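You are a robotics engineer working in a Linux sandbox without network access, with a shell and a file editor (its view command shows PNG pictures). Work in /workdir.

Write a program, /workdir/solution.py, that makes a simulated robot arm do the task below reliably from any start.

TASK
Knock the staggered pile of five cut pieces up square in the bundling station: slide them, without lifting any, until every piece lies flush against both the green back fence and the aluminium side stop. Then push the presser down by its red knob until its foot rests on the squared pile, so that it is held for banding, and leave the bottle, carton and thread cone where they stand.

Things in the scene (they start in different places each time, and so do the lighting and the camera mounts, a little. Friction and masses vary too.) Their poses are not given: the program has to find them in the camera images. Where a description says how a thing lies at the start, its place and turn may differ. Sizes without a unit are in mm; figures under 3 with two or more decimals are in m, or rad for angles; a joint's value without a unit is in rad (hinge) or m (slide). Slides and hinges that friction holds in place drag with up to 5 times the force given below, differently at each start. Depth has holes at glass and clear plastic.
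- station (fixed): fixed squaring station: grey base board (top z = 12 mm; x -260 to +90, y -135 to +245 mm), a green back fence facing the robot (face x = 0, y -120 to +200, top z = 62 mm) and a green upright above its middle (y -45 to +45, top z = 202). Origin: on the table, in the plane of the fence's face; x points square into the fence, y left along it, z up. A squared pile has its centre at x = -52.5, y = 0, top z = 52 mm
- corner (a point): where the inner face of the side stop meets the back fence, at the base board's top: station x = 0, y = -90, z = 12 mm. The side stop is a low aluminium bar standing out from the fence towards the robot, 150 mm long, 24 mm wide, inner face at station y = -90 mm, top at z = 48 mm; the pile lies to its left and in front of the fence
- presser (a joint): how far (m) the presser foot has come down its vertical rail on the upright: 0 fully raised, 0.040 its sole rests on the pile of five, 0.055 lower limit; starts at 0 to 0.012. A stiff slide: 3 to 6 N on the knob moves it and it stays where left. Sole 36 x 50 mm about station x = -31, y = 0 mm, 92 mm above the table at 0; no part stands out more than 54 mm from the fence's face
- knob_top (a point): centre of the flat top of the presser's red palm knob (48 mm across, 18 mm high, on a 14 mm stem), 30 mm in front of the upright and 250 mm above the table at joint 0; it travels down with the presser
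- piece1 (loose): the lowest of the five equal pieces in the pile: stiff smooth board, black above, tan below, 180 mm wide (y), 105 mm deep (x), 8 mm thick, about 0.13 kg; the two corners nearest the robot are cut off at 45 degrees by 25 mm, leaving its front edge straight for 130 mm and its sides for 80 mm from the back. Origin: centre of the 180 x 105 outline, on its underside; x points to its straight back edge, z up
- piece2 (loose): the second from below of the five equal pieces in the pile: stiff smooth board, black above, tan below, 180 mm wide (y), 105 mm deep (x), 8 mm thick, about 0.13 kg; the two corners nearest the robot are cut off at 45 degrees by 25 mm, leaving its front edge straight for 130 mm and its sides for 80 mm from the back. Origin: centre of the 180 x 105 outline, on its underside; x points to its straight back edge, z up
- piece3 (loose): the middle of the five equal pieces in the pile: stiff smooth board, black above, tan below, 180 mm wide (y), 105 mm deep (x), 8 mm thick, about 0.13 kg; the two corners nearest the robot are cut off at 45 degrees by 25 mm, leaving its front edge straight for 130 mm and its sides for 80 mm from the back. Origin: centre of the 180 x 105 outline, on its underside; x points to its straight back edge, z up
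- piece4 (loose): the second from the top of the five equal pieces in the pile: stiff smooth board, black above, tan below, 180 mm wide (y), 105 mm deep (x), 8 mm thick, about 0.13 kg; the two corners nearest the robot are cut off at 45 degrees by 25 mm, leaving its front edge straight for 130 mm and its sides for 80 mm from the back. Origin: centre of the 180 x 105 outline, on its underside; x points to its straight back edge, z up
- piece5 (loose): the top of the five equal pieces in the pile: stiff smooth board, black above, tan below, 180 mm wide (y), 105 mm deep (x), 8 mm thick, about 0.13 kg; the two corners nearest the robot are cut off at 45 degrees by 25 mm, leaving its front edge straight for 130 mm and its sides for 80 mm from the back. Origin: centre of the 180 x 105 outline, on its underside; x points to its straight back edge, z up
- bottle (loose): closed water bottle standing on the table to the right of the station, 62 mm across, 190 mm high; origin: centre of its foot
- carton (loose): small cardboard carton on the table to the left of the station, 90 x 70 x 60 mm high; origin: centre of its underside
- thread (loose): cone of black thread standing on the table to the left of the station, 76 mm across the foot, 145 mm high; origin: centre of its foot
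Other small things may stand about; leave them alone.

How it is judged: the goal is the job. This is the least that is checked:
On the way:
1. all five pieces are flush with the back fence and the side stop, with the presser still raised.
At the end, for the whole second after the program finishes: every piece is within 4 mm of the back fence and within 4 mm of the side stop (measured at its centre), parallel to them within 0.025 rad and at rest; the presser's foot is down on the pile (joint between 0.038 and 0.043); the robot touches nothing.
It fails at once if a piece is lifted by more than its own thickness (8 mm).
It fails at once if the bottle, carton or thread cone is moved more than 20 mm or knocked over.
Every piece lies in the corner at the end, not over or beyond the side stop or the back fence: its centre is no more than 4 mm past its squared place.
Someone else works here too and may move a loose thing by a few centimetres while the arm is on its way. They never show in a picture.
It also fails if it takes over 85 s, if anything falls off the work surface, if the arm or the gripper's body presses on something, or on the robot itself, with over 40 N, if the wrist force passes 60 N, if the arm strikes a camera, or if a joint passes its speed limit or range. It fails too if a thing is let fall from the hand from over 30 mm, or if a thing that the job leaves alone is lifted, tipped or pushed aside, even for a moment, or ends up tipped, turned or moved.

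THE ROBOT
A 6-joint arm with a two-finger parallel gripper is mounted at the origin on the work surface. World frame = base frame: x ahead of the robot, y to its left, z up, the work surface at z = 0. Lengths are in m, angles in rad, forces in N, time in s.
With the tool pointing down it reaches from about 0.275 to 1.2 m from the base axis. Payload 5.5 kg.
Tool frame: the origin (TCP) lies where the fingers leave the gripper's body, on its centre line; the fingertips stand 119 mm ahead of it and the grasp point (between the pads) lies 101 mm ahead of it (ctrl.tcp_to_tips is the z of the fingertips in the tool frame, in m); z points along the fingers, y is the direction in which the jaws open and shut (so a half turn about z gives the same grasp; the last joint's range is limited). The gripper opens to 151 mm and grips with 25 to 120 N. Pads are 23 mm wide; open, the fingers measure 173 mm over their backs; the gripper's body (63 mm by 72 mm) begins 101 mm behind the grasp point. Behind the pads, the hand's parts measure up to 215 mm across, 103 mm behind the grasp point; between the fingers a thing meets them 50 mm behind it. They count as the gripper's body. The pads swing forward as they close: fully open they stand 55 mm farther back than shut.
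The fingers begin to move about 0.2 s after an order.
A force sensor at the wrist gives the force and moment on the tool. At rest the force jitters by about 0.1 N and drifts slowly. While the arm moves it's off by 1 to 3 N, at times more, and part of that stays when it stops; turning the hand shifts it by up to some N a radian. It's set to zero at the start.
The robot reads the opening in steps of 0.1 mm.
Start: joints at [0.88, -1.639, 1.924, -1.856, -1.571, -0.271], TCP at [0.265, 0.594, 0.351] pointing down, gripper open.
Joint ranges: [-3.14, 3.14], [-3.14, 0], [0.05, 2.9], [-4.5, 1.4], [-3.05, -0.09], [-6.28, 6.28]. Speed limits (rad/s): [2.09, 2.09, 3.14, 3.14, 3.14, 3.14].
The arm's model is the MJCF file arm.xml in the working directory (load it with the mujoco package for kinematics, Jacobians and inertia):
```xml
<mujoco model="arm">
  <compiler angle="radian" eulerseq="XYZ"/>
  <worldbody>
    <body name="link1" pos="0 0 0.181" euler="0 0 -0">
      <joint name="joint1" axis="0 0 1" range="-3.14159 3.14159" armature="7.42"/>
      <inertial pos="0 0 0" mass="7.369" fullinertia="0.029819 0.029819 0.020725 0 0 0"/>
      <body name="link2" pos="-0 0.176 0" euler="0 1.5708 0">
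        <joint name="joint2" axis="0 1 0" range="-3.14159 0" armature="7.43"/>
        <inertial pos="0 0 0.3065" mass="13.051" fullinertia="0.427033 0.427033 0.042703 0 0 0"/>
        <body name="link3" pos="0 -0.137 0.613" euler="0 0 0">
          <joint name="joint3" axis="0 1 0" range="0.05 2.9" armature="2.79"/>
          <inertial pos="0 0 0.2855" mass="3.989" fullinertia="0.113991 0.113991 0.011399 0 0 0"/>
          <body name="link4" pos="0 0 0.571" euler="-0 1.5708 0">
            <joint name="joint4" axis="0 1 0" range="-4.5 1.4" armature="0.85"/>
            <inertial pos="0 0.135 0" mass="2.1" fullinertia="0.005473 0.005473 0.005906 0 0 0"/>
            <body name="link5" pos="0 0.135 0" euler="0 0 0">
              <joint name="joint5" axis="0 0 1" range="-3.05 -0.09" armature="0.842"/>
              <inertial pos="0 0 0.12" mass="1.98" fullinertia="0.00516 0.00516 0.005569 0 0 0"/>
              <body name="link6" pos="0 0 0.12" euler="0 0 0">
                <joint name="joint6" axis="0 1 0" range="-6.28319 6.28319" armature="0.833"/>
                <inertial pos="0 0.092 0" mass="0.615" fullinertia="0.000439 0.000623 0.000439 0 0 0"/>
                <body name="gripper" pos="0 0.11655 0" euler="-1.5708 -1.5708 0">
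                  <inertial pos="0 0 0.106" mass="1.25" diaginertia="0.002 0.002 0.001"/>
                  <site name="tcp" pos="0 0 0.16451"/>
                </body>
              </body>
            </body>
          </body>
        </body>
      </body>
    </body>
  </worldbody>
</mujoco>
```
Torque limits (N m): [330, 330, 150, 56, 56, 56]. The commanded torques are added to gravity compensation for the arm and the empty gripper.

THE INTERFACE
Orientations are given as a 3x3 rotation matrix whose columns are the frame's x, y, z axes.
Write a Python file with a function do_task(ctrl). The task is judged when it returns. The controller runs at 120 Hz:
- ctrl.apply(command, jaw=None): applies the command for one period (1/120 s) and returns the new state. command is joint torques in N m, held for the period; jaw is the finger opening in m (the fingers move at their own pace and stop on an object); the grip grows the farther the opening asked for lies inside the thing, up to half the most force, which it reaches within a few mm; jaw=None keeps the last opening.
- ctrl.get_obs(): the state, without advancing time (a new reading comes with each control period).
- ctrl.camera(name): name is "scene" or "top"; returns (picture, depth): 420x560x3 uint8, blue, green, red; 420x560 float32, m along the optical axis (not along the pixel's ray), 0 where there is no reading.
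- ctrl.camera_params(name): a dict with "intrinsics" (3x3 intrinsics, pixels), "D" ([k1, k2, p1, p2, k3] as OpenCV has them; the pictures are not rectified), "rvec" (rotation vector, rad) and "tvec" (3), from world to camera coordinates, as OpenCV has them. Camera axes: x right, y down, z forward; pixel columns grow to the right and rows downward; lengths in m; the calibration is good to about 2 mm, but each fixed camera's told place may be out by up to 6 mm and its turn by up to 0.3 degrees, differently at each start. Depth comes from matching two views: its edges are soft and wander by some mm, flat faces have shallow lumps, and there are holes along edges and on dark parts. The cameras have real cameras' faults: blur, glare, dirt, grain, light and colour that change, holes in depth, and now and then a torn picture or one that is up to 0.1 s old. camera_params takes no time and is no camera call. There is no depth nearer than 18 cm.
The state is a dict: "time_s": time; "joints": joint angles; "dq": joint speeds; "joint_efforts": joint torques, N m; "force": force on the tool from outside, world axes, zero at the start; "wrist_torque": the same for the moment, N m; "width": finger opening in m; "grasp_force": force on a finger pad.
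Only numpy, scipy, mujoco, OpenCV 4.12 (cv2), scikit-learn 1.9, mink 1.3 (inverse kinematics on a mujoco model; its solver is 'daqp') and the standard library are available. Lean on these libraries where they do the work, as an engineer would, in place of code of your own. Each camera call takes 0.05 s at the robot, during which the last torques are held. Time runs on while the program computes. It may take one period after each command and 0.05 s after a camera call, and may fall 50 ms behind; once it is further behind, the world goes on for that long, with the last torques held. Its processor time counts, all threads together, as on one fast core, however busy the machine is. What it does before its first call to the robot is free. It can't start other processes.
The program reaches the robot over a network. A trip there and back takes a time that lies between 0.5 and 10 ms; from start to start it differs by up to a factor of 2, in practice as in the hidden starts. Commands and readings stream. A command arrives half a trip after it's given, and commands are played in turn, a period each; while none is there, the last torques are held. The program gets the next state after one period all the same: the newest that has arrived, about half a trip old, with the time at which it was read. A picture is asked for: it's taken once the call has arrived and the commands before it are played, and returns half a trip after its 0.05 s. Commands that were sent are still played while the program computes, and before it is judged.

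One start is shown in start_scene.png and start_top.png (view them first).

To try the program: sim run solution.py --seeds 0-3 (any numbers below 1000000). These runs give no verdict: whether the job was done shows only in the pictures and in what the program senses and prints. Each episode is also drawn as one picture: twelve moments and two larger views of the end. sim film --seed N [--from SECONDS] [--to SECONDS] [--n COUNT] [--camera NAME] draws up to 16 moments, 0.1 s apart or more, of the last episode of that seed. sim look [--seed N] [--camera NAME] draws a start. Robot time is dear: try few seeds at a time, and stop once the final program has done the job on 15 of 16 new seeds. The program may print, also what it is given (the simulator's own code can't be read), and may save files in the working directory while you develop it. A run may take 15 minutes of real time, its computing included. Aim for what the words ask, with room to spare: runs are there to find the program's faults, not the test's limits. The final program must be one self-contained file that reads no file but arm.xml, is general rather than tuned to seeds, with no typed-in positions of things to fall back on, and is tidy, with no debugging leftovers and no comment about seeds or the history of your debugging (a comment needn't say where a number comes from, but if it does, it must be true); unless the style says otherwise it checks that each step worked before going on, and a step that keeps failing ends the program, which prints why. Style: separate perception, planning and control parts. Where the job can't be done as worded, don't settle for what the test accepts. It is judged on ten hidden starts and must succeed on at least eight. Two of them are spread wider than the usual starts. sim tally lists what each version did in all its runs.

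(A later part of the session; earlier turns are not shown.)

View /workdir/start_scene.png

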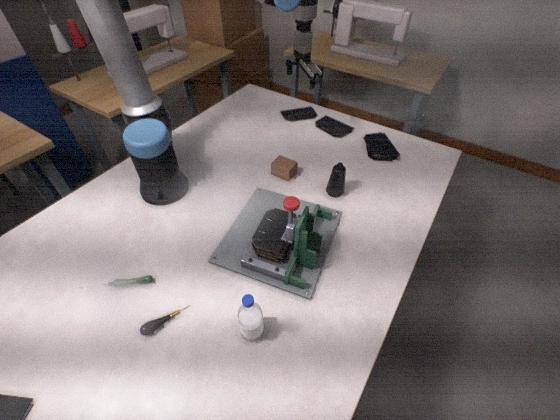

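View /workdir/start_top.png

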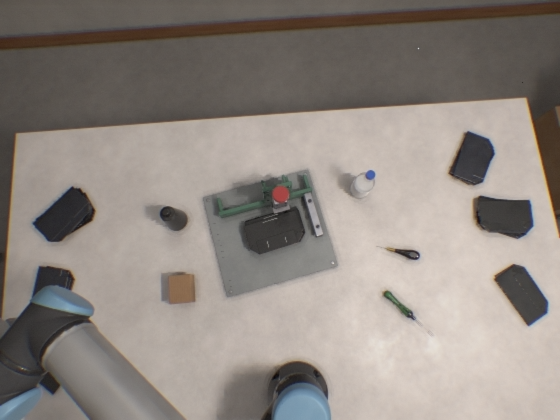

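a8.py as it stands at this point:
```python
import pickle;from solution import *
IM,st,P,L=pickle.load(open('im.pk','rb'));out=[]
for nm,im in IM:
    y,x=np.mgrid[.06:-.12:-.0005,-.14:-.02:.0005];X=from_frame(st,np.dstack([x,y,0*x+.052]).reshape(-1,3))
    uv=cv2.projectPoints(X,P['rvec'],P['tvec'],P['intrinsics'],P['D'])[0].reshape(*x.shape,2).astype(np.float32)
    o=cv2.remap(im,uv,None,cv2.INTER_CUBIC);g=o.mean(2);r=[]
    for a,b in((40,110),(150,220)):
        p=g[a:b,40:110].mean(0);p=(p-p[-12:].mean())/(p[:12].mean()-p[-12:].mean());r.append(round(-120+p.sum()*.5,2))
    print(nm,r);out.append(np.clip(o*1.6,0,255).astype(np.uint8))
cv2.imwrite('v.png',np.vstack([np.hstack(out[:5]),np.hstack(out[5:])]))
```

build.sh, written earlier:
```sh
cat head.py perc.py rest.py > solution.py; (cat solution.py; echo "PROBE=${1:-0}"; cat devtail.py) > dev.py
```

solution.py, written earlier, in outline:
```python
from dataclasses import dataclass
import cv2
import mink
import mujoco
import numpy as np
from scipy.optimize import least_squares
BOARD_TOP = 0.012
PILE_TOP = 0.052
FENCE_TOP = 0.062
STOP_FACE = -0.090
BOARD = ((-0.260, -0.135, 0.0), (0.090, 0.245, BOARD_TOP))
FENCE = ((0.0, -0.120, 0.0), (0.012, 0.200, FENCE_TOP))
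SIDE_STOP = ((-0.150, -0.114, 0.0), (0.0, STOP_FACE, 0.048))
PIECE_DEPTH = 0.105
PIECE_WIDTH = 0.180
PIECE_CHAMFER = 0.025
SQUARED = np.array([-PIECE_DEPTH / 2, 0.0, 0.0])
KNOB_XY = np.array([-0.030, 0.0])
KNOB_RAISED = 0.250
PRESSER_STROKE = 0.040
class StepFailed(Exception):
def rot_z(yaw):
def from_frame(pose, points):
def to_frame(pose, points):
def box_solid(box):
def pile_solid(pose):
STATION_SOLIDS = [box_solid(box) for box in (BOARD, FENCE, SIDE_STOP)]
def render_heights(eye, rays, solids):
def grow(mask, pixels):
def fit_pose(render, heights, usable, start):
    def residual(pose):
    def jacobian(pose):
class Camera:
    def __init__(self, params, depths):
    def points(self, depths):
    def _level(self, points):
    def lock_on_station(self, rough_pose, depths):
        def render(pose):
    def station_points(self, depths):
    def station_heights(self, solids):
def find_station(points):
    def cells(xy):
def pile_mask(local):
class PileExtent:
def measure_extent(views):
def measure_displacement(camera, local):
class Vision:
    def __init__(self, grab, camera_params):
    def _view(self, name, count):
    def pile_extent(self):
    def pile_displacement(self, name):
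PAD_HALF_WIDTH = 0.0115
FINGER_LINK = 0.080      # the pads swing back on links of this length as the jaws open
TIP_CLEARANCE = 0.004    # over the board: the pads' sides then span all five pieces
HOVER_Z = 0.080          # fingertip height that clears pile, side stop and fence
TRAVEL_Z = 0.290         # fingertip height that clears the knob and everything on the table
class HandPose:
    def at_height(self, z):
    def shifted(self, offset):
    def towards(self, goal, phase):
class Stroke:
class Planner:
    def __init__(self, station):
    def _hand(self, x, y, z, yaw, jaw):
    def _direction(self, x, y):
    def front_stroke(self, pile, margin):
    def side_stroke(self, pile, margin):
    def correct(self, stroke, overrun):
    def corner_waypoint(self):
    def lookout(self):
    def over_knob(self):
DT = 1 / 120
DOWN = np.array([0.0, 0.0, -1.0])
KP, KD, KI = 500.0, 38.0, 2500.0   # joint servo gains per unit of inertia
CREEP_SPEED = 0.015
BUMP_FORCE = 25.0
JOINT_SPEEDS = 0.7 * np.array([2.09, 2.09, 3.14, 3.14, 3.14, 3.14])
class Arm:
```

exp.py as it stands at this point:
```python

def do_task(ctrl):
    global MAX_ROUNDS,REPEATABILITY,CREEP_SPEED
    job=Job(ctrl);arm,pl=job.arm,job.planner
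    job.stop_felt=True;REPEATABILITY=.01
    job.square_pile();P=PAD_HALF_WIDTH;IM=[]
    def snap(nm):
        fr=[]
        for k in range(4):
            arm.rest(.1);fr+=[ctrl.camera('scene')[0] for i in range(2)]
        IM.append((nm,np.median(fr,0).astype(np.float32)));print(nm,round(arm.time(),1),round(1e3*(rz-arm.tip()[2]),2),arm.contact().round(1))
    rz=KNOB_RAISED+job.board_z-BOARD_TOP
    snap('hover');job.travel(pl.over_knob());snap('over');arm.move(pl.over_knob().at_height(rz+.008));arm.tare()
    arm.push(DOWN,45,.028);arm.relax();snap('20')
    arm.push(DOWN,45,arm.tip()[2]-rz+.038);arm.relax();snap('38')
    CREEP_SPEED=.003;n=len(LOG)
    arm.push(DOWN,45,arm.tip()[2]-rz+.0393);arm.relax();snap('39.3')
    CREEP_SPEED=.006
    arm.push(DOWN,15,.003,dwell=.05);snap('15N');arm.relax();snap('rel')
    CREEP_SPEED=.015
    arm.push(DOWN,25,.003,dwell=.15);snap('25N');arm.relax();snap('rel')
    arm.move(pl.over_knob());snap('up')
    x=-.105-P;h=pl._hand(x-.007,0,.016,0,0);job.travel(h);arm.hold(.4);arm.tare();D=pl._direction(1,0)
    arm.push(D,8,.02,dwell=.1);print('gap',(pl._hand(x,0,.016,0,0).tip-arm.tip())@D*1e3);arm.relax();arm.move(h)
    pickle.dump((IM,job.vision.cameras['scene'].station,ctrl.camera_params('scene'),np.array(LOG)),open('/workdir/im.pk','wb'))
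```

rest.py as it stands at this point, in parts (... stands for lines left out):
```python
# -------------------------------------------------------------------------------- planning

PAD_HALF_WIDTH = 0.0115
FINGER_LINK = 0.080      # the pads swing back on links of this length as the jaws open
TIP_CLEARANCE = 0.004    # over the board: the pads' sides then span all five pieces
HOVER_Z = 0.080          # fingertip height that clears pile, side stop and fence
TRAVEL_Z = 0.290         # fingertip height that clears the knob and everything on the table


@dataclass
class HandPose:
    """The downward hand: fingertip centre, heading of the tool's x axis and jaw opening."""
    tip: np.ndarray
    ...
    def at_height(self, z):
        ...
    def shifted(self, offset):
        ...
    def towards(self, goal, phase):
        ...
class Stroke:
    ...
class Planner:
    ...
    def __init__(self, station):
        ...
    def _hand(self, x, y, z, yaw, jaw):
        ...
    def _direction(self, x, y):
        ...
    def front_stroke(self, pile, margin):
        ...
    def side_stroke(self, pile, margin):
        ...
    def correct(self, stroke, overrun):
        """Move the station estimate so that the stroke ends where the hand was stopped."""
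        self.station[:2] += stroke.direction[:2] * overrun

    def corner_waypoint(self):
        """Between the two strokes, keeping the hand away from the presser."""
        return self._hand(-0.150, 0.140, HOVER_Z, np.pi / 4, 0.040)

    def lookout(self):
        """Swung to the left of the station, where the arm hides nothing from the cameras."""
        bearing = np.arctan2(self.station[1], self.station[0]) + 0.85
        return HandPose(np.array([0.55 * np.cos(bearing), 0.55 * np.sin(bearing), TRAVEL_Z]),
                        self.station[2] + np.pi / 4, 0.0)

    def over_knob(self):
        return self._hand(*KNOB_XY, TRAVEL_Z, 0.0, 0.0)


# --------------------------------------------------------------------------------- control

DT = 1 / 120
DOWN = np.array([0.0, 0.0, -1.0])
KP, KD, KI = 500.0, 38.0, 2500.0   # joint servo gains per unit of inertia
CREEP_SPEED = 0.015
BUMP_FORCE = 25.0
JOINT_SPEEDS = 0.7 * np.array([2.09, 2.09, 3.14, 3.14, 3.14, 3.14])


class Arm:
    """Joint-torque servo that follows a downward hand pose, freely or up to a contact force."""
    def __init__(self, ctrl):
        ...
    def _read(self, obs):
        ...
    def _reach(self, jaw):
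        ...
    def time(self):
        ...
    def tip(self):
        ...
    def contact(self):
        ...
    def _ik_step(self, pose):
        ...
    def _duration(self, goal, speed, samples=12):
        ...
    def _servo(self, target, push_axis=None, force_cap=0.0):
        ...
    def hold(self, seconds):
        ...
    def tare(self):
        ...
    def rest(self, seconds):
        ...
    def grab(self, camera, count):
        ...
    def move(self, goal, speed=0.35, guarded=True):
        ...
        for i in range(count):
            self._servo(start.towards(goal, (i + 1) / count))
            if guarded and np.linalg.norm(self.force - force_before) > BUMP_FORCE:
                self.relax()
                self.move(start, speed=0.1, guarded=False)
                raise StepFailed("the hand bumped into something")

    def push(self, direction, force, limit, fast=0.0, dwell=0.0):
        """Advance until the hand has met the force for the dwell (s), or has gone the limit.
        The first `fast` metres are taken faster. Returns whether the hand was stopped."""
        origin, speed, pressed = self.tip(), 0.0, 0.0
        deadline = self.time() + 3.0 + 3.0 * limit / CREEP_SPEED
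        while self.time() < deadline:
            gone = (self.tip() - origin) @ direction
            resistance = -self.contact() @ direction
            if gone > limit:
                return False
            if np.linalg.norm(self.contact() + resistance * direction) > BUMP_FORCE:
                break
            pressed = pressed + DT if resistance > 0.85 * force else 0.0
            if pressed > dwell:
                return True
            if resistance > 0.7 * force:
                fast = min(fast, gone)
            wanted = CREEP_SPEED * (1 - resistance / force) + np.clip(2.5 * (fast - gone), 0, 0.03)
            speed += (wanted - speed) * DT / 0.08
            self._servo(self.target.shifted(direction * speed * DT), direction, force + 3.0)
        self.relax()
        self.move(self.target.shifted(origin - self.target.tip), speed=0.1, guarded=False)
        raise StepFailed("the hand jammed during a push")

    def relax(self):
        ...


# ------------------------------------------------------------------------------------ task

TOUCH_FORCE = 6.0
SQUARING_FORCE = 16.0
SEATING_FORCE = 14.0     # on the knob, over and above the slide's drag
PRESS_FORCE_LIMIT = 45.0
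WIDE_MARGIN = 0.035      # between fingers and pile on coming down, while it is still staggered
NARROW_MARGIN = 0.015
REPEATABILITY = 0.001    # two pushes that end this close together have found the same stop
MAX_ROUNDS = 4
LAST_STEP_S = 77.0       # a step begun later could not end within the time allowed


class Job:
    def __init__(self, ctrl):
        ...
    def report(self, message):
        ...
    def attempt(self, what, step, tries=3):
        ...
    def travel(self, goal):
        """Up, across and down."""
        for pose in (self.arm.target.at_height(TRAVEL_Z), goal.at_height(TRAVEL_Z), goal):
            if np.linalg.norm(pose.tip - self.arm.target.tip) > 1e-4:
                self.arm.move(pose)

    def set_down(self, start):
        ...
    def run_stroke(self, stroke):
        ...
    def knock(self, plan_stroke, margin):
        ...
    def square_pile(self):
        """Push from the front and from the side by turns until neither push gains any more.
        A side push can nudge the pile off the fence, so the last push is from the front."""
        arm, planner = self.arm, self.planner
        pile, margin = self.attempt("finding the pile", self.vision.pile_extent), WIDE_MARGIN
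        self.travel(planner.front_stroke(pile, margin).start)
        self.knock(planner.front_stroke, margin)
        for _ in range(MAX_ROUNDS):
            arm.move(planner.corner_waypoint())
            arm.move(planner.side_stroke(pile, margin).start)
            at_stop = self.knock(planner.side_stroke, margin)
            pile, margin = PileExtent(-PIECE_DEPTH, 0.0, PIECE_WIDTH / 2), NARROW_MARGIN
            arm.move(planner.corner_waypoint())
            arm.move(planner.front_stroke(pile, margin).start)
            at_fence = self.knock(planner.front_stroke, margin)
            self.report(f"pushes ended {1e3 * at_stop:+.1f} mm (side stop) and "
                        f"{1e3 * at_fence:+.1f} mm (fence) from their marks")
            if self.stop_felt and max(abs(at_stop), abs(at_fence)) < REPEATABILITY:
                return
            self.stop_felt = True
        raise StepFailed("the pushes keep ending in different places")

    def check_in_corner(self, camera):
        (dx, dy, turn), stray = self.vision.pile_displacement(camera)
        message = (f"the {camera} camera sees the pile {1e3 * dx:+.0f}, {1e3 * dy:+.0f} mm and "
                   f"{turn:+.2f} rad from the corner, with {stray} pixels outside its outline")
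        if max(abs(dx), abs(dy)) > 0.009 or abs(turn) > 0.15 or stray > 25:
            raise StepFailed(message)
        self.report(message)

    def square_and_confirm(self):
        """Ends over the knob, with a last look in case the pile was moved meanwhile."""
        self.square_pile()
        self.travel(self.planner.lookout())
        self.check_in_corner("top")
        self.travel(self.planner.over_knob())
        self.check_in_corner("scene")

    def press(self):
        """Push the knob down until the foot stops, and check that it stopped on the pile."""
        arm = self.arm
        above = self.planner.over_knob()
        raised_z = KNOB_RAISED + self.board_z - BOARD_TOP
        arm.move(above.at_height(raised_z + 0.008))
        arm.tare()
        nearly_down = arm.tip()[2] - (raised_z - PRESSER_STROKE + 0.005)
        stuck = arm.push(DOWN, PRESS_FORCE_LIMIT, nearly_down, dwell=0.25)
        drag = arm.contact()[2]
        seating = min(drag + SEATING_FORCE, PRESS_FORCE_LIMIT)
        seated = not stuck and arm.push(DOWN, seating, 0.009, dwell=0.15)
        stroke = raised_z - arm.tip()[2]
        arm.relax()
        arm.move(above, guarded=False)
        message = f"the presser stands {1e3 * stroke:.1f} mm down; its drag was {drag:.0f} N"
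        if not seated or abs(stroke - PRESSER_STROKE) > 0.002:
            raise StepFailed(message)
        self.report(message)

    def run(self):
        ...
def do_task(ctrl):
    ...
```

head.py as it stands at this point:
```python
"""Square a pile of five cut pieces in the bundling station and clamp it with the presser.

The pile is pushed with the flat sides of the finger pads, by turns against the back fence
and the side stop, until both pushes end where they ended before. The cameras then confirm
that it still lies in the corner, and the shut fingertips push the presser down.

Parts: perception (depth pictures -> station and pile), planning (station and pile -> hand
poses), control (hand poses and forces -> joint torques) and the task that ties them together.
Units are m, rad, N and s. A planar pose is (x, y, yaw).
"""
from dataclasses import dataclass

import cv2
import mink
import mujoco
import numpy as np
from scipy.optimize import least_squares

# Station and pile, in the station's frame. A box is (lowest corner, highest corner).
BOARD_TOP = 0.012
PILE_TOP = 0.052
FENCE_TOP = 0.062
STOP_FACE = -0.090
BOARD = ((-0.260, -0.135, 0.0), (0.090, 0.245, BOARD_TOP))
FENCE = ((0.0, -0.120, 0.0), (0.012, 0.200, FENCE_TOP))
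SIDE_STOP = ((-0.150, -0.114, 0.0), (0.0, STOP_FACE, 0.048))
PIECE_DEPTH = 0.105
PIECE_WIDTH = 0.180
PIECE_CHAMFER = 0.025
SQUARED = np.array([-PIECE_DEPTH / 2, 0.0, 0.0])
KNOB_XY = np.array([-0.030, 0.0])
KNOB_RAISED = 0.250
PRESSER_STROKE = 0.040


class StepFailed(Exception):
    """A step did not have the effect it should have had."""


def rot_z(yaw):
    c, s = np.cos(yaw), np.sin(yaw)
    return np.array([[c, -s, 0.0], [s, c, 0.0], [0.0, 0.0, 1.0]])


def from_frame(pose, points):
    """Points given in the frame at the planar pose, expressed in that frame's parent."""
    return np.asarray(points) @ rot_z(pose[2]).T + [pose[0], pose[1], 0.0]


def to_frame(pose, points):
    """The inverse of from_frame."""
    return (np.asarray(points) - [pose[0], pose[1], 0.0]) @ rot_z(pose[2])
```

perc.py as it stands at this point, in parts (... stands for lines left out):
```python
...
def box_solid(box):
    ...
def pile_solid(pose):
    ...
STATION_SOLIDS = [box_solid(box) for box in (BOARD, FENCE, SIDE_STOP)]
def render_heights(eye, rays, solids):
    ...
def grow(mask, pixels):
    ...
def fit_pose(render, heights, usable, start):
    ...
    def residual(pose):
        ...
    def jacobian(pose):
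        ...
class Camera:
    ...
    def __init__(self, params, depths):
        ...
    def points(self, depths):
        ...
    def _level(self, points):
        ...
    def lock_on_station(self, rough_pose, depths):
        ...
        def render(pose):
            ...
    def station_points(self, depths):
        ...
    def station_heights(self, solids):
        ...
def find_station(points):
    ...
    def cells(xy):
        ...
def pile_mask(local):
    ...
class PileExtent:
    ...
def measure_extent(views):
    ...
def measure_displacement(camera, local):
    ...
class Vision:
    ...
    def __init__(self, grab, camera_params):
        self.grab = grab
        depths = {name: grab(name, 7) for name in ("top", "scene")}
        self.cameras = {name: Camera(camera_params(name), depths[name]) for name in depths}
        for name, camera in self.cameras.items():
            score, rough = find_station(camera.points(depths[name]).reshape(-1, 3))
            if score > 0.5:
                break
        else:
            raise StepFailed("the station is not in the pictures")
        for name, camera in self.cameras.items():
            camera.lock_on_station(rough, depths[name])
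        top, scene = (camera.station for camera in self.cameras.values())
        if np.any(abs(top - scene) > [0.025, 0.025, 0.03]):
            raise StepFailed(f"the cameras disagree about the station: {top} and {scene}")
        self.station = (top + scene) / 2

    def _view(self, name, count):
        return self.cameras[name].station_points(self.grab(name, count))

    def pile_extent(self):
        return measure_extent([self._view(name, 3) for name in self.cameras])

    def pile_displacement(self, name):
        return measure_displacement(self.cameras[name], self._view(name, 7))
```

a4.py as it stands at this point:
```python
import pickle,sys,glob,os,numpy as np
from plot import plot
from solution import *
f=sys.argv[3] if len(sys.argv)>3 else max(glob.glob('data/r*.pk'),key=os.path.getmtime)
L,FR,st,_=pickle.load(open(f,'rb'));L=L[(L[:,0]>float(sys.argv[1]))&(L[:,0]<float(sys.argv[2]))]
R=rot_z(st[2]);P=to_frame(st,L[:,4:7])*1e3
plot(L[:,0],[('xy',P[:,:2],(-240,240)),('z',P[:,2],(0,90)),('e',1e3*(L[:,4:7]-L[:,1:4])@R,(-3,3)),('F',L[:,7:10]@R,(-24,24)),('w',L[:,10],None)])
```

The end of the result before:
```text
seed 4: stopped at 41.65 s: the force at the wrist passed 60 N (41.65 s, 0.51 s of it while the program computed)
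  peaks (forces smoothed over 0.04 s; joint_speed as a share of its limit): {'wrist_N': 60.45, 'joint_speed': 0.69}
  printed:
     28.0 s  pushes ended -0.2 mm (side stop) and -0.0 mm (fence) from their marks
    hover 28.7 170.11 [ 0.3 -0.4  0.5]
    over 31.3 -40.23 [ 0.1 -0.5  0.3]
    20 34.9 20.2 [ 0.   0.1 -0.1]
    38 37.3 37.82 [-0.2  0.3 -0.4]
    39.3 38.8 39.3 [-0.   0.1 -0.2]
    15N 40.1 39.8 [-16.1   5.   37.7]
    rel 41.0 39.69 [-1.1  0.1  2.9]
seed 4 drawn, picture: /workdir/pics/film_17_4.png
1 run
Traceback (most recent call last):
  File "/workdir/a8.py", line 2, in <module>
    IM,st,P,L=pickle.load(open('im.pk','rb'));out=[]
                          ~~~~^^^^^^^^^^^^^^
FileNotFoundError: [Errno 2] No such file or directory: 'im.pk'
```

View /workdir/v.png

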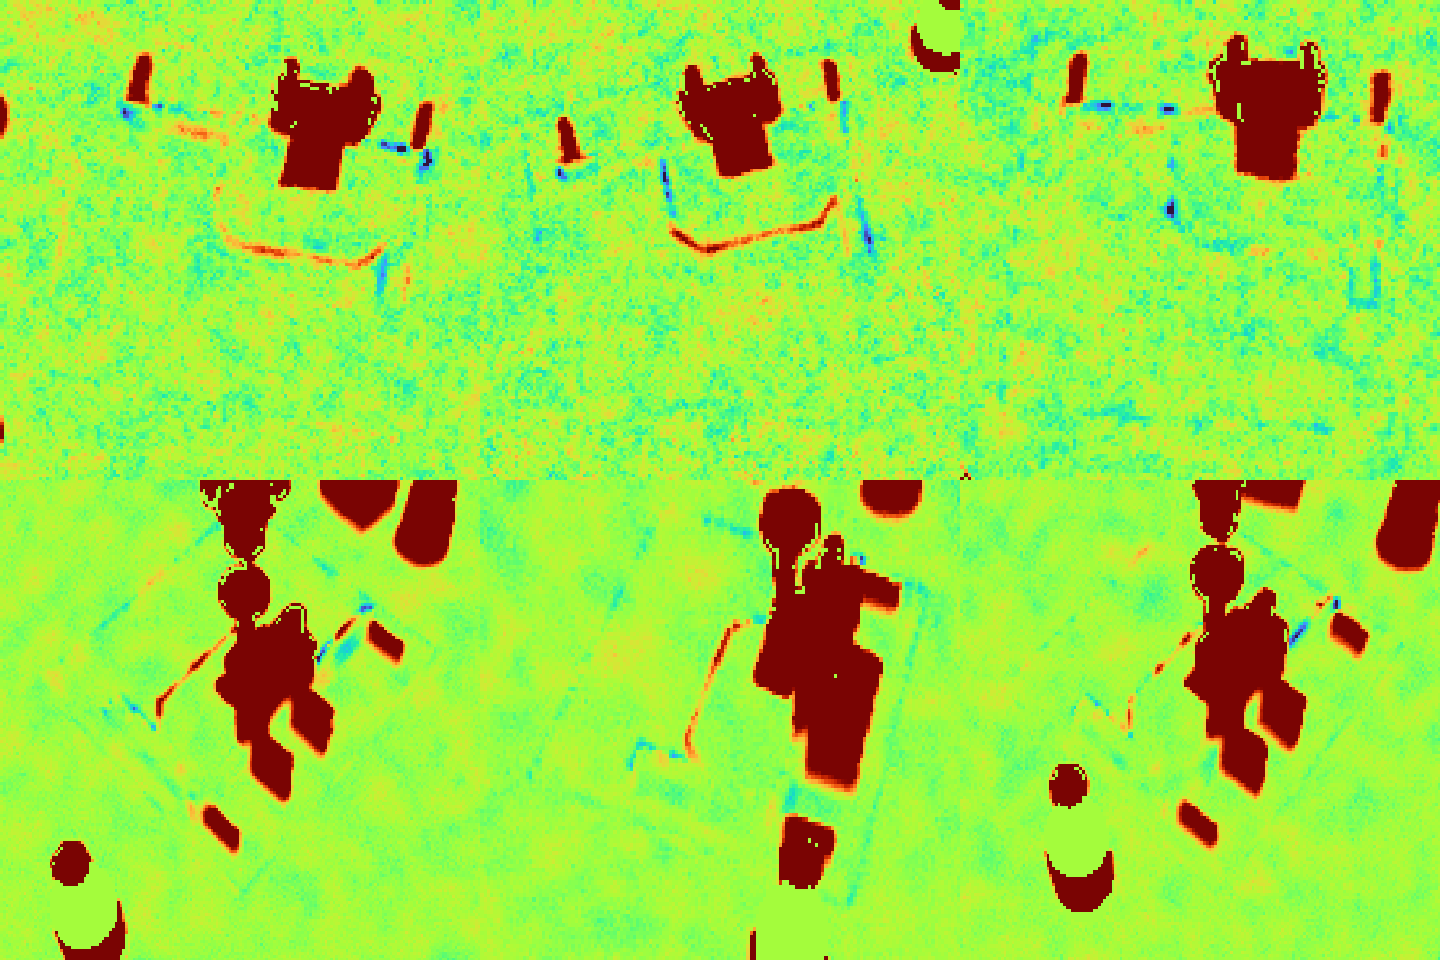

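```bash
cd /workdir; sed -i "s/snap('15N');arm.relax();snap('rel')/arm.relax();snap('15N')/; s/snap('25N');arm.relax();snap('rel')/arm.relax();snap('25N')/" exp.py; sed -i 's/out\[:5\]/out[:4]/; s/out\[5:\]/out[4:]/' a8.py; cat dev.py exp.py > e1.py; sim run e1.py --seeds 4; python3 a8.py
```

View /workdir/v.png

```text
seed 4: ran (47.77 s, 0.51 s of it while the program computed)
  peaks (forces smoothed over 0.04 s; joint_speed as a share of its limit): {'wrist_N': 27.45, 'joint_speed': 0.69}
  printed:
     28.0 s  pushes ended -0.2 mm (side stop) and -0.0 mm (fence) from their marks
    hover 28.7 170.11 [ 0.3 -0.4  0.5]
    over 31.3 -40.23 [ 0.1 -0.5  0.3]
    20 34.9 20.2 [ 0.   0.1 -0.1]
    38 37.3 37.82 [-0.2  0.3 -0.4]
    39.3 38.8 39.3 [-0.   0.1 -0.2]
    15N 40.1 39.69 [-0.1  0.3  0.4]
    25N 41.5 39.73 [-0.1 -0.1  2. ]
    up 42.9 -39.83 [0.2 0.3 0.2]
    gap 0.07209782913815226
seed 4 drawn, picture: /workdir/pics/film_18_4.png
1 run
hover [np.float32(-110.41), np.float32(-110.26)]
over [np.float32(-110.88), np.float32(-110.86)]
20 [np.float32(-108.92), np.float32(-110.67)]
38 [np.float32(-108.86), np.float32(-110.78)]
39.3 [np.float32(-108.95), np.float32(-110.84)]
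15N [np.float32(-108.88), np.float32(-110.92)]
25N [np.float32(-108.77), np.float32(-110.8)]
up [np.float32(-108.85), np.float32(-110.76)]
```

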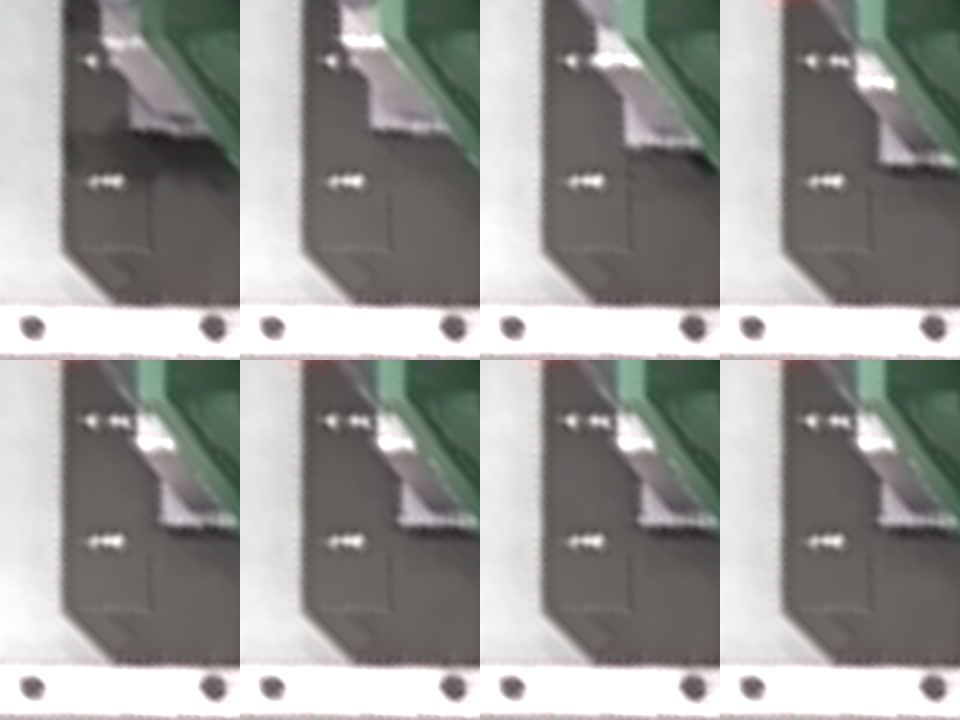

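```bash
cd /workdir; python3 - <<'E'
s=open('rest.py').read()
s=s.replace("limit, fast=0.0, dwell=0.0):","limit, fast=0.0, dwell=0.0, creep=CREEP_SPEED):")
s=s.replace("3.0 * limit / CREEP_SPEED","3.0 * limit / creep").replace("wanted = CREEP_SPEED *","wanted = creep *")
s=s.replace("PRESSER_STROKE + 0.005)","PRESSER_STROKE + 0.002)").replace("arm.push(DOWN, seating, 0.009, dwell=0.15)","arm.push(DOWN, seating, 0.005, dwell=0.15, creep=SEATING_SPEED)")
s=s.replace("PRESS_FORCE_LIMIT = 45.0\n","SEATING_SPEED = 0.004    # the foot lands slowly so as not to jolt the pile\nPRESS_FORCE_LIMIT = 45.0\n")
open('rest.py','w').write(s)
E
sh build.sh 1; sim run dev.py --seeds 3-6 | grep -v "station \[a\|drawn"
```

```text
seed 3: ran (71.72 s, 0.5 s of it while the program computed)
  peaks (forces smoothed over 0.04 s; joint_speed as a share of its limit): {'wrist_N': 23.97, 'joint_speed': 0.71}
  printed:
     29.1 s  pushes ended -0.0 mm (side stop) and +0.1 mm (fence) from their marks
     42.8 s  pushes ended +0.1 mm (side stop) and -0.0 mm (fence) from their marks
     45.5 s  the top camera sees the pile +1, +4 mm and -0.05 rad from the corner, with 0 pixels outside its outline
     47.6 s  the scene camera sees the pile -1, +0 mm and +0.03 rad from the corner, with 0 pixels outside its outline
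     54.3 s  the presser stands 39.8 mm down; its drag was 10 N
    board 0.0118 station [ 0.6275 -0.0662  0.0313]
    PROBE frontR onset 0.0 end -0.1 | frontL onset 0.2 end 0.1 | side onset 0.2 end 0.2 | fence onset 0.4 end 0.2
    extents [[-192, 49, 145], [-193, 49, 148], [-123, 50, 151], [-122, 9, 99], [-122, 9, 99], [-124, 9, 99]]
seed 4: ran (70.83 s, 0.63 s of it while the program computed)
  peaks (forces smoothed over 0.04 s; joint_speed as a share of its limit): {'wrist_N': 23.56, 'joint_speed': 0.71}
  printed:
     28.0 s  pushes ended -0.2 mm (side stop) and +0.0 mm (fence) from their marks
     41.9 s  pushes ended +0.1 mm (side stop) and -0.0 mm (fence) from their marks
     44.5 s  the top camera sees the pile -0, -1 mm and +0.03 rad from the corner, with 0 pixels outside its outline
     46.6 s  the scene camera sees the pile -2, -2 mm and -0.00 rad from the corner, with 0 pixels outside its outline
     53.4 s  the presser stands 39.8 mm down; its drag was 10 N
    board 0.0117 station [ 0.6821 -0.0504 -0.1668]
    PROBE frontR onset 0.2 end 0.1 | frontL onset 0.1 end 0.0 | side onset 0.2 end 0.2 | fence onset 0.1 end -0.0
    extents [[-158, 49, 146], [-161, 46, 136], [-126, 49, 139], [-127, 9, 99], [-126, 8, 98], [-129, 8, 98]]
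seed 5: ran (69.47 s, 0.45 s of it while the program computed)
  peaks (forces smoothed over 0.04 s; joint_speed as a share of its limit): {'wrist_N': 23.37, 'joint_speed': 0.71}
  printed:
     27.3 s  pushes ended -2.4 mm (side stop) and -0.0 mm (fence) from their marks
     41.0 s  pushes ended -0.0 mm (side stop) and +0.0 mm (fence) from their marks
     43.6 s  the top camera sees the pile -2, -0 mm and -0.01 rad from the corner, with 0 pixels outside its outline
     45.7 s  the scene camera sees the pile -1, +2 mm and -0.01 rad from the corner, with 0 pixels outside its outline
     52.3 s  the presser stands 39.8 mm down; its drag was 10 N
    board 0.0118 station [ 0.6422  0.1022 -0.0844]
    PROBE frontR onset 3.2 end 2.7 | frontL onset 3.1 end 2.4 | side onset 0.3 end 0.2 | fence onset -0.1 end -0.1
    extents [[-182, 40, 143], [-184, 40, 144], [-125, 39, 129], [-126, 9, 99], [-125, 9, 99], [-124, 9, 99]]
seed 6: ran (70.68 s, 0.43 s of it while the program computed)
  peaks (forces smoothed over 0.04 s; joint_speed as a share of its limit): {'wrist_N': 23.5, 'joint_speed': 0.71}
  printed:
     28.4 s  pushes ended +0.4 mm (side stop) and -0.1 mm (fence) from their marks
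     42.1 s  pushes ended +0.0 mm (side stop) and +0.0 mm (fence) from their marks
     44.8 s  the top camera sees the pile -1, +0 mm and -0.01 rad from the corner, with 0 pixels outside its outline
     46.9 s  the scene camera sees the pile -3, +2 mm and -0.01 rad from the corner, with 0 pixels outside its outline
     53.5 s  the presser stands 39.8 mm down; its drag was 10 N
    board 0.0118 station [ 0.5678 -0.1067 -0.0469]
    PROBE frontR onset 2.4 end 2.0 | frontL onset 2.1 end 1.4 | side onset 0.4 end 0.2 | fence onset -0.3 end -0.3
    extents [[-153, 50, 153], [-154, 50, 154], [-122, 50, 153], [-124, 9, 99], [-124, 9, 99], [-127, 9, 99]]
4 run
```

```bash
cd /workdir; cat > exp.py <<'E'

def do_task(ctrl):
    job=Job(ctrl);arm,pl=job.arm,job.planner;P=PAD_HALF_WIDTH;IM=[]
    def snap(nm):
        arm.rest(.1);fr=[ctrl.camera('scene')[0] for i in range(5)];arm.hold(.05)
        IM.append((nm+' %.1f'%arm.time(),np.median(fr,0).astype(np.uint8)))
    mv=arm.move
    def move(g,**k):
        mv(g,**k)
        if arm.time()>24 and g.tip[2]>.05 or arm.time()>26 and not k.get('guarded',True): snap(str((1e3*to_frame(pl.station,g.tip)).round()))
    arm.move=move
    job.run();arm.move=mv
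    x=-.105-P;h=pl._hand(x-.007,0,.016,0,0);job.travel(h);arm.hold(.4);arm.tare();D=pl._direction(1,0);snap('probe')
    arm.push(D,8,.02,dwell=.1);print('gap',(pl._hand(x,0,.016,0,0).tip-arm.tip())@D*1e3);arm.relax();arm.move(h)
    pickle.dump((IM,job.vision.cameras['scene'].station,ctrl.camera_params('scene'),np.array(LOG)),open('/workdir/im%.3f.pk'%job.vision.station[0],'wb'))
E
cat > a8.py <<'E'
import pickle,glob;from solution import *
rows=[]
for f in sorted(glob.glob('im0*.pk')):
  IM,st,P,L=pickle.load(open(f,'rb'));out=[];print(f)
  for nm,im in IM:
    y,x=np.mgrid[.06:-.12:-.0005,-.14:-.02:.0005];X=from_frame(st,np.dstack([x,y,0*x+.052]).reshape(-1,3))
    uv=cv2.projectPoints(X,P['rvec'],P['tvec'],P['intrinsics'],P['D'])[0].reshape(*x.shape,2).astype(np.float32)
    o=cv2.remap(im.astype(np.float32),uv,None,cv2.INTER_CUBIC);g=o.mean(2);r=[]
    for a,b in((90,150),(200,235)):
        p=-np.diff(g[a:b,30:100].mean(0));p=np.maximum(p-.3*p.max(),0);r.append(round(float(-125+.5*(p@np.arange(len(p)))/p.sum()),2))
    print('  ',nm,r);out.append(np.clip(o*1.6,0,255).astype(np.uint8))
  rows.append(np.hstack(out[-8:]))
cv2.imwrite('v.png',np.vstack(rows))
E
cat dev.py exp.py > e1.py; sim run e1.py --seeds 5,6 | grep "gap\|seed"; python3 a8.py
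```

View /workdir/v.png

```text
seed 5: ran (64.71 s, 0.38 s of it while the program computed)
    gap 3.5261392748342306
seed 6: ran (66.74 s, 0.47 s of it while the program computed)
    gap 2.450830787080047
seed 5 drawn, picture: /workdir/pics/film_24_5.png
seed 6 drawn, picture: /workdir/pics/film_24_6.png
im0.568.pk
   [-151.    9.   62.] 24.7 [-104.39, -104.25]
   [-137.    9.   16.] 28.9 [-103.4, -109.72]
   [-137.    9.   80.] 29.9 [-103.34, -103.74]
   [-150.  140.   80.] 31.1 [-103.79, -104.5]
   [-51. 116.  80.] 32.2 [-104.09, -104.49]
   [-51. 125.  62.] 33.7 [-104.6, -104.54]
   [-51. 122.  16.] 37.6 [-105.16, -105.06]
   [-51. 122.  80.] 38.6 [-105.27, -105.29]
   [-150.  140.   80.] 39.8 [-105.49, -105.56]
   [-132.   -0.   80.] 41.0 [-105.47, -105.77]
   [-154.    9.   62.] 42.6 [-105.69, -105.81]
   [-137.    9.   16.] 46.9 [-103.39, -111.24]
   [-137.    9.   80.] 47.8 [-103.61, -103.94]
   [-136.    9.  290.] 49.3 [-103.91, -104.48]
   [-155.  439.  290.] 51.1 [-104.54, -104.64]
   [-30.   0. 290.] 53.6 [-104.91, -104.77]
   [-30.   0. 258.] 55.0 [-105.32, -105.22]
   [-30.   0. 290.] 61.3 [-105.6, -106.0]
   probe 64.5 [-117.78, -106.03]
im0.644.pk
   [-137.    9.   16.] 27.1 [-120.3, -119.46]
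   [-137.    9.   80.] 28.1 [-109.91, -109.51]
   [-150.  140.   80.] 29.3 [-109.6, -110.31]
   [-51. 116.  80.] 30.5 [-110.22, -110.61]
   [-51. 125.  62.] 31.9 [-110.37, -110.73]
   [-51. 122.  16.] 35.9 [-112.98, -111.37]
   [-51. 122.  80.] 36.9 [-112.59, -112.49]
   [-150.  140.   80.] 38.0 [-111.8, -111.99]
   [-132.   -0.   80.] 39.3 [-111.92, -111.54]
   [-152.    9.   62.] 40.8 [-112.81, -113.28]
   [-137.    9.   16.] 45.0 [-120.25, -122.08]
   [-137.    9.   80.] 46.0 [-109.88, -109.93]
   [-137.    9.  290.] 47.4 [-110.24, -110.59]
   [-378.  332.  290.] 49.2 [-112.06, -110.55]
   [-30.  -0. 290.] 51.7 [-111.87, -110.7]
   [-30.  -0. 258.] 53.1 [-112.77, -111.37]
   [-30.  -0. 290.] 59.4 [-112.91, -113.24]
   probe 62.5 [-118.86, -112.15]
```

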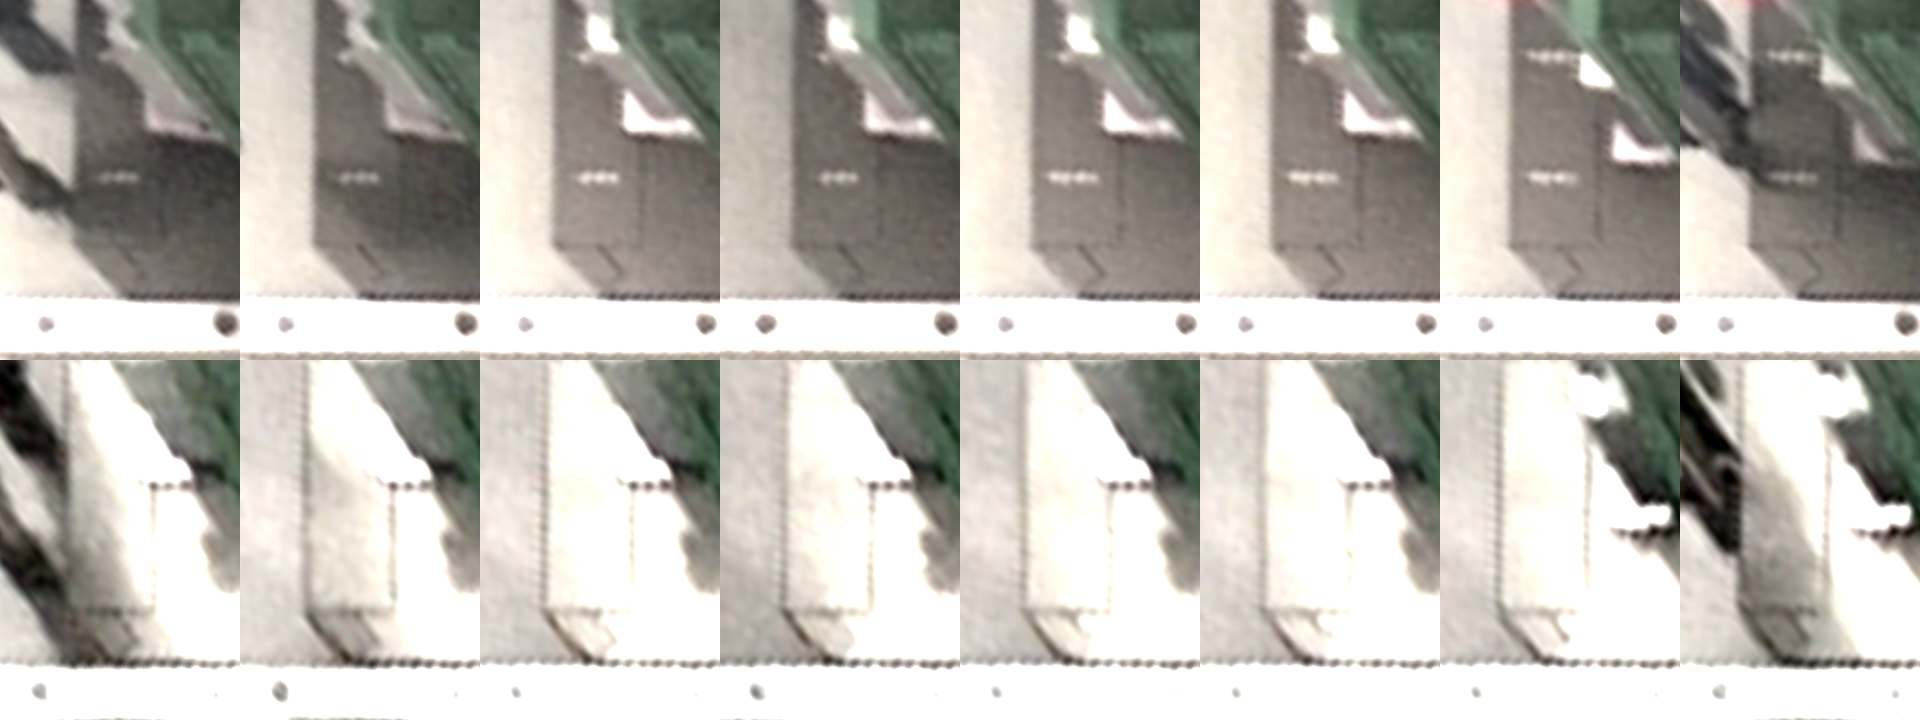

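```bash
cd /workdir; python3 - <<'E'
s=open('head.py').read()
s=s.replace('''The cameras then confirm
that it still lies in the corner, and the shut fingertips push the presser down.''','''A camera then confirms
that it still lies in the corner, and the shut fingertips push the presser down.''')
open('head.py','w').write(s)
s=open('perc.py').read()
s=s.replace('''    def pile_displacement(self, name):
        return measure_displacement(self.cameras[name], self._view(name, 7))''','''    def pile_displacement(self):
        """By the scene camera, which still sees the pile when the hand is over the knob."""
        return measure_displacement(self.cameras["scene"], self._view("scene", 3))''')
open('perc.py','w').write(s)
s=open('rest.py').read()
def rep(a,b):
    global s
    assert a in s,a
    s=s.replace(a,b)
rep("limit, fast=0.0, dwell=0.0, creep=CREEP_SPEED):","limit, fast=0.0, dwell=0.0):")
rep("3.0 * limit / creep","3.0 * limit / FEEL_SPEED")
rep('''            if resistance > 0.7 * force:
                fast = min(fast, gone)
            wanted = creep * (1 - resistance / force) + np.clip(2.5 * (fast - gone), 0, 0.03)
''','''            hurry = 0.0 if pressed else np.clip(2.5 * (fast - gone), 0.0, 2 * FEEL_SPEED)
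            wanted = FEEL_SPEED * (1 - resistance / force) + hurry
''')
rep("CREEP_SPEED = 0.015","FEEL_SPEED = 0.015")
rep("SEATING_SPEED = 0.004    # the foot lands slowly so as not to jolt the pile\n","")
rep("arm.push(DOWN, seating, 0.005, dwell=0.15, creep=SEATING_SPEED)","arm.push(DOWN, seating, 0.007, dwell=0.15)")
rep("PRESSER_STROKE + 0.002)","PRESSER_STROKE + 0.003)")
rep("nearly_down, dwell=0.25)","nearly_down, fast=nearly_down, dwell=0.25)")
rep("        arm.move(above.at_height(raised_z + 0.008))\n","")
a=s.index("    def lookout"); b=s.index("    def over_knob"); s=s[:a]+s[b:]
rep("return self._hand(*KNOB_XY, TRAVEL_Z, 0.0, 0.0)","return self._hand(*KNOB_XY, TRAVEL_Z, 0.0, 0.0)")
rep("TRAVEL_Z = 0.290 ","TRAVEL_Z = 0.268 ")
rep('''        A side push can nudge the pile off the fence, so the last push is from the front."""''','''        Left alone the pile can creep off the fence, so the last push is from the front."""''')
a=s.index("    def check_in_corner"); b=s.index("    def press")
s=s[:a]+'''    def square_and_confirm(self):
        """Ends over the knob, with a last look in case the pile was moved meanwhile. The look
        is brief because the pile is free to creep until the foot holds it."""
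        self.square_pile()
        self.travel(self.planner.over_knob())
        (dx, dy, turn), stray = self.vision.pile_displacement()
        message = (f"the pile is seen {1e3 * dx:+.0f}, {1e3 * dy:+.0f} mm and {turn:+.2f} rad "
                   f"from the corner, with {stray} pixels outside its outline")
        if max(abs(dx), abs(dy)) > 0.009 or abs(turn) > 0.15 or stray > 25:
            raise StepFailed(message)
        self.report(message)

'''+s[b:]
rep('''        """Up, across and down."""
''','''        """Up, across and down. The jaws take their new opening on the way up."""
        up = HandPose(np.r_[self.arm.target.tip[:2], TRAVEL_Z], self.arm.target.yaw, goal.jaw)
''') if False else None
open('rest.py','w').write(s)
E
sh build.sh 1; sim run dev.py --seeds 5-10 | grep -v "drawn"
```

```text
seed 5: ran (63.13 s, 0.44 s of it while the program computed)
  peaks (forces smoothed over 0.04 s; joint_speed as a share of its limit): {'wrist_N': 24.36, 'joint_speed': 0.71}
  printed:
    station [array([ 0.6435,  0.0993, -0.0882]), array([ 0.6442,  0.1001, -0.0807])]
     27.3 s  pushes ended -2.4 mm (side stop) and -0.0 mm (fence) from their marks
     41.0 s  pushes ended +0.0 mm (side stop) and -0.1 mm (fence) from their marks
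     42.8 s  the pile is seen -2, +2 mm and +0.01 rad from the corner, with 0 pixels outside its outline
     45.9 s  the presser stands 39.8 mm down; its drag was 10 N
    board 0.0118 station [ 0.6422  0.1022 -0.0844]
    PROBE frontR onset 1.6 end 1.1 | frontL onset 1.6 end 0.9 | side onset 0.4 end 0.2 | fence onset -0.0 end -0.1
    extents [[-183, 40, 145], [-186, 39, 142], [-125, 39, 129], [-124, 9, 99], [-125, 9, 99], [-124, 9, 99]]
seed 6: ran (64.48 s, 0.45 s of it while the program computed)
  peaks (forces smoothed over 0.04 s; joint_speed as a share of its limit): {'wrist_N': 24.58, 'joint_speed': 0.71}
  printed:
    station [array([ 0.5674, -0.1056, -0.0482]), array([ 0.5681, -0.1068, -0.0455])]
     28.6 s  pushes ended +0.5 mm (side stop) and -0.1 mm (fence) from their marks
     42.3 s  pushes ended +0.0 mm (side stop) and +0.0 mm (fence) from their marks
     44.2 s  the pile is seen -3, +0 mm and -0.01 rad from the corner, with 0 pixels outside its outline
     47.2 s  the presser stands 39.8 mm down; its drag was 10 N
    board 0.0118 station [ 0.5678 -0.1067 -0.0469]
    PROBE frontR onset 1.3 end 0.9 | frontL onset 1.0 end 0.4 | side onset 0.4 end 0.2 | fence onset -0.4 end -0.4
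    extents [[-156, 49, 152], [-160, 49, 153], [-123, 51, 155], [-125, 9, 99], [-123, 8, 98], [-125, 9, 99]]
seed 7: ran (64.43 s, 0.5 s of it while the program computed)
  peaks (forces smoothed over 0.04 s; joint_speed as a share of its limit): {'wrist_N': 23.76, 'joint_speed': 0.71}
  printed:
    station [array([ 0.5751,  0.0526, -0.1115]), array([ 0.5801,  0.0565, -0.1109])]
     28.2 s  pushes ended +0.0 mm (side stop) and +0.0 mm (fence) from their marks
     42.1 s  pushes ended -0.0 mm (side stop) and +0.0 mm (fence) from their marks
     44.0 s  the pile is seen -1, -1 mm and -0.00 rad from the corner, with 0 pixels outside its outline
     47.0 s  the presser stands 39.8 mm down; its drag was 9 N
    board 0.0118 station [ 0.5793  0.0543 -0.1112]
    PROBE frontR onset 0.0 end -0.0 | frontL onset 0.3 end 0.1 | side onset 0.3 end 0.2 | fence onset 0.3 end 0.2
    extents [[-184, 60, 162], [-183, 59, 163], [-126, 49, 139], [-128, 8, 98], [-126, 8, 98], [-129, 8, 98]]
seed 8: ran (63.18 s, 0.6 s of it while the program computed)
  peaks (forces smoothed over 0.04 s; joint_speed as a share of its limit): {'wrist_N': 24.11, 'joint_speed': 0.71}
  printed:
    station [array([0.5719, 0.0244, 0.1087]), array([0.5767, 0.028 , 0.1199])]
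     27.2 s  pushes ended -2.7 mm (side stop) and +0.0 mm (fence) from their marks
     40.8 s  pushes ended +0.1 mm (side stop) and -0.0 mm (fence) from their marks
     42.7 s  the pile is seen -1, -1 mm and -0.02 rad from the corner, with 0 pixels outside its outline
     45.8 s  the presser stands 39.8 mm down; its drag was 10 N
    board 0.0118 station [0.5723 0.0286 0.1143]
    PROBE frontR onset 0.1 end 0.0 | frontL onset 0.2 end 0.1 | side onset 0.2 end 0.1 | fence onset 0.3 end 0.2
    extents [[-156, 36, 136], [-156, 36, 135], [-121, 37, 134], [-124, 9, 99], [-123, 9, 99], [-123, 9, 99]]
seed 9: ran (63.54 s, 0.37 s of it while the program computed)
  peaks (forces smoothed over 0.04 s; joint_speed as a share of its limit): {'wrist_N': 23.1, 'joint_speed': 0.71}
  printed:
    station [array([0.5935, 0.0516, 0.1061]), array([0.5852, 0.0487, 0.1118])]
     27.7 s  pushes ended -0.2 mm (side stop) and +0.2 mm (fence) from their marks
     41.3 s  pushes ended +0.1 mm (side stop) and +0.0 mm (fence) from their marks
     43.2 s  the pile is seen -0, -0 mm and -0.04 rad from the corner, with 0 pixels outside its outline
     46.2 s  the presser stands 39.8 mm down; its drag was 9 N
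    board 0.0118 station [0.5871 0.05   0.1089]
    PROBE frontR onset 0.1 end -0.1 | frontL onset 0.2 end 0.2 | side onset 0.4 end 0.2 | fence onset 0.4 end 0.4
    extents [[-164, 68, 165], [-169, 69, 166], [-119, 65, 155], [-124, 9, 99], [-121, 8, 98], [-123, 8, 98]]
seed 10: ran (63.58 s, 0.51 s of it while the program computed)
  peaks (forces smoothed over 0.04 s; joint_speed as a share of its limit): {'wrist_N': 23.59, 'joint_speed': 0.71}
  printed:
    station [array([ 0.6101, -0.0798, -0.1414]), array([ 0.6117, -0.075 , -0.142 ])]
     27.6 s  pushes ended -0.8 mm (side stop) and +0.1 mm (fence) from their marks
     41.2 s  pushes ended +0.0 mm (side stop) and +0.0 mm (fence) from their marks
     43.1 s  the pile is seen +0, -1 mm and -0.00 rad from the corner, with 0 pixels outside its outline
     46.2 s  the presser stands 39.8 mm down; its drag was 10 N
    board 0.0118 station [ 0.608  -0.0762 -0.1417]
    PROBE frontR onset 0.1 end -0.0 | frontL onset 0.2 end 0.1 | side onset 0.2 end 0.1 | fence onset 0.3 end 0.3
    extents [[-171, 39, 134], [-172, 39, 135], [-125, 34, 130], [-126, 9, 99], [-122, 9, 99], [-121, 8, 98]]
6 run
```

```bash
cd /workdir; sed -i 's/> \[0.025, 0.025, 0.03\]/> [0.03, 0.03, 0.05]/' perc.py; sh build.sh 0; cat > exp.py <<'E'

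_pe2=Vision.pile_extent;N=[0,0]
def pe2(self):
    r=_pe2(self);N[0]+=1
    if N[0]==2: r.front+=.075
    return r
Vision.pile_extent=pe2
_pd=Vision.pile_displacement
def pd(self):
    r=_pd(self);N[1]+=1
    return (r[0]+.03,r[1]) if N[1]==1 else r
Vision.pile_displacement=pd
E
cat dev.py exp.py > e1.py; sim run e1.py --seeds 11
cat > a9.py <<'E'
import pickle,glob,os
from solution import *
np.set_printoptions(precision=3,suppress=True)
for f in sorted(glob.glob('data/r*.pk'),key=os.path.getmtime)[-7:-1]:
    L,FR,st,P=pickle.load(open(f,'rb'));FR=[(t,n,list(D.astype(np.float32)/1e4)) for t,n,D in FR];it=iter(FR)
    V=Vision(lambda n,c:next(it)[2],P.get);c=V.cameras['scene']
    print([measure_displacement(c,c.station_points(FR[i][2])) for i in (3,7)], 'score',find_station(Camera(P['top'],FR[0][2]).points(FR[0][2]).reshape(-1,3))[0].round(2),[np.round(x,2) for x in find_station(Camera(P['scene'],FR[1][2]).points(FR[1][2]).reshape(-1,3))],st)
E
python3 a9.py
```

```text
seed 11: ran (76.01 s, 0.47 s of it while the program computed)
  peaks (forces smoothed over 0.04 s; joint_speed as a share of its limit): {'wrist_N': 24.34, 'joint_speed': 0.68}
  printed:
    station [array([ 0.6444,  0.0774, -0.1853]), array([ 0.6463,  0.0739, -0.1853])]
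      7.2 s  pushing the pile: the fingertips came down to z = 0.052, not the board
     30.9 s  pushes ended -3.3 mm (side stop) and -0.1 mm (fence) from their marks
     44.7 s  pushes ended +0.0 mm (side stop) and +0.0 mm (fence) from their marks
     46.5 s  squaring the pile: the pile is seen +27, +29 mm and +0.02 rad from the corner, with 0 pixels outside its outline
     69.3 s  pushes ended -0.0 mm (side stop) and -0.0 mm (fence) from their marks
     71.2 s  the pile is seen -2, -2 mm and -0.01 rad from the corner, with 0 pixels outside its outline
     74.3 s  the presser stands 39.8 mm down; its drag was 9 N
    board 0.0118 station [ 0.6477  0.0785 -0.1853]
    extents [[-170, 57, 155], [-172, 53, 151], [-172, 52, 142], [-128, 55, 145], [-126, 8, 98], [-128, 9, 99], [-127, 8, 98], [-127, 9, 99], [-127, 8, 98], [-126, 8, 98], [-128, 9, 99]]
seed 11 drawn, picture: /workdir/pics/film_31_11.png
1 run
[(array([-0.062,  0.039, -0.039]), np.int64(494)), (array([-0.002,  0.044, -0.061]), np.int64(0))] score 0.84 [np.float64(0.74), array([ 0.64,  0.1 , -0.03])] [ 0.642  0.102 -0.084]
[(array([-0.035,  0.042,  0.037]), np.int64(186)), (array([-0.   ,  0.044, -0.068]), np.int64(0))] score 0.84 [np.float64(0.82), array([ 0.57, -0.11, -0.05])] [ 0.568 -0.107 -0.047]
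[(array([-0.032,  0.033,  0.018]), np.int64(251)), (array([-0.002,  0.034, -0.018]), np.int64(0))] score 0.85 [np.float64(0.74), array([0.57, 0.03, 0.09])] [0.572 0.029 0.114]
[(array([-0.06 ,  0.055,  0.103]), np.int64(400)), (array([ 0.   ,  0.052, -0.025]), np.int64(0))] score 0.83 [np.float64(0.71), array([ 0.58,  0.06, -0.09])] [ 0.579  0.054 -0.111]
[(array([-0.05 ,  0.065,  0.123]), np.int64(370)), (array([-0.001,  0.063,  0.012]), np.int64(10))] score 0.83 [np.float64(0.73), array([0.58, 0.05, 0.1 ])] [0.587 0.05  0.109]
[(array([-0.051,  0.037,  0.1  ]), np.int64(325)), (array([-0.001,  0.035,  0.041]), np.int64(0))] score 0.79 [np.float64(0.8), array([ 0.61, -0.07, -0.17])] [ 0.608 -0.076 -0.142]
```

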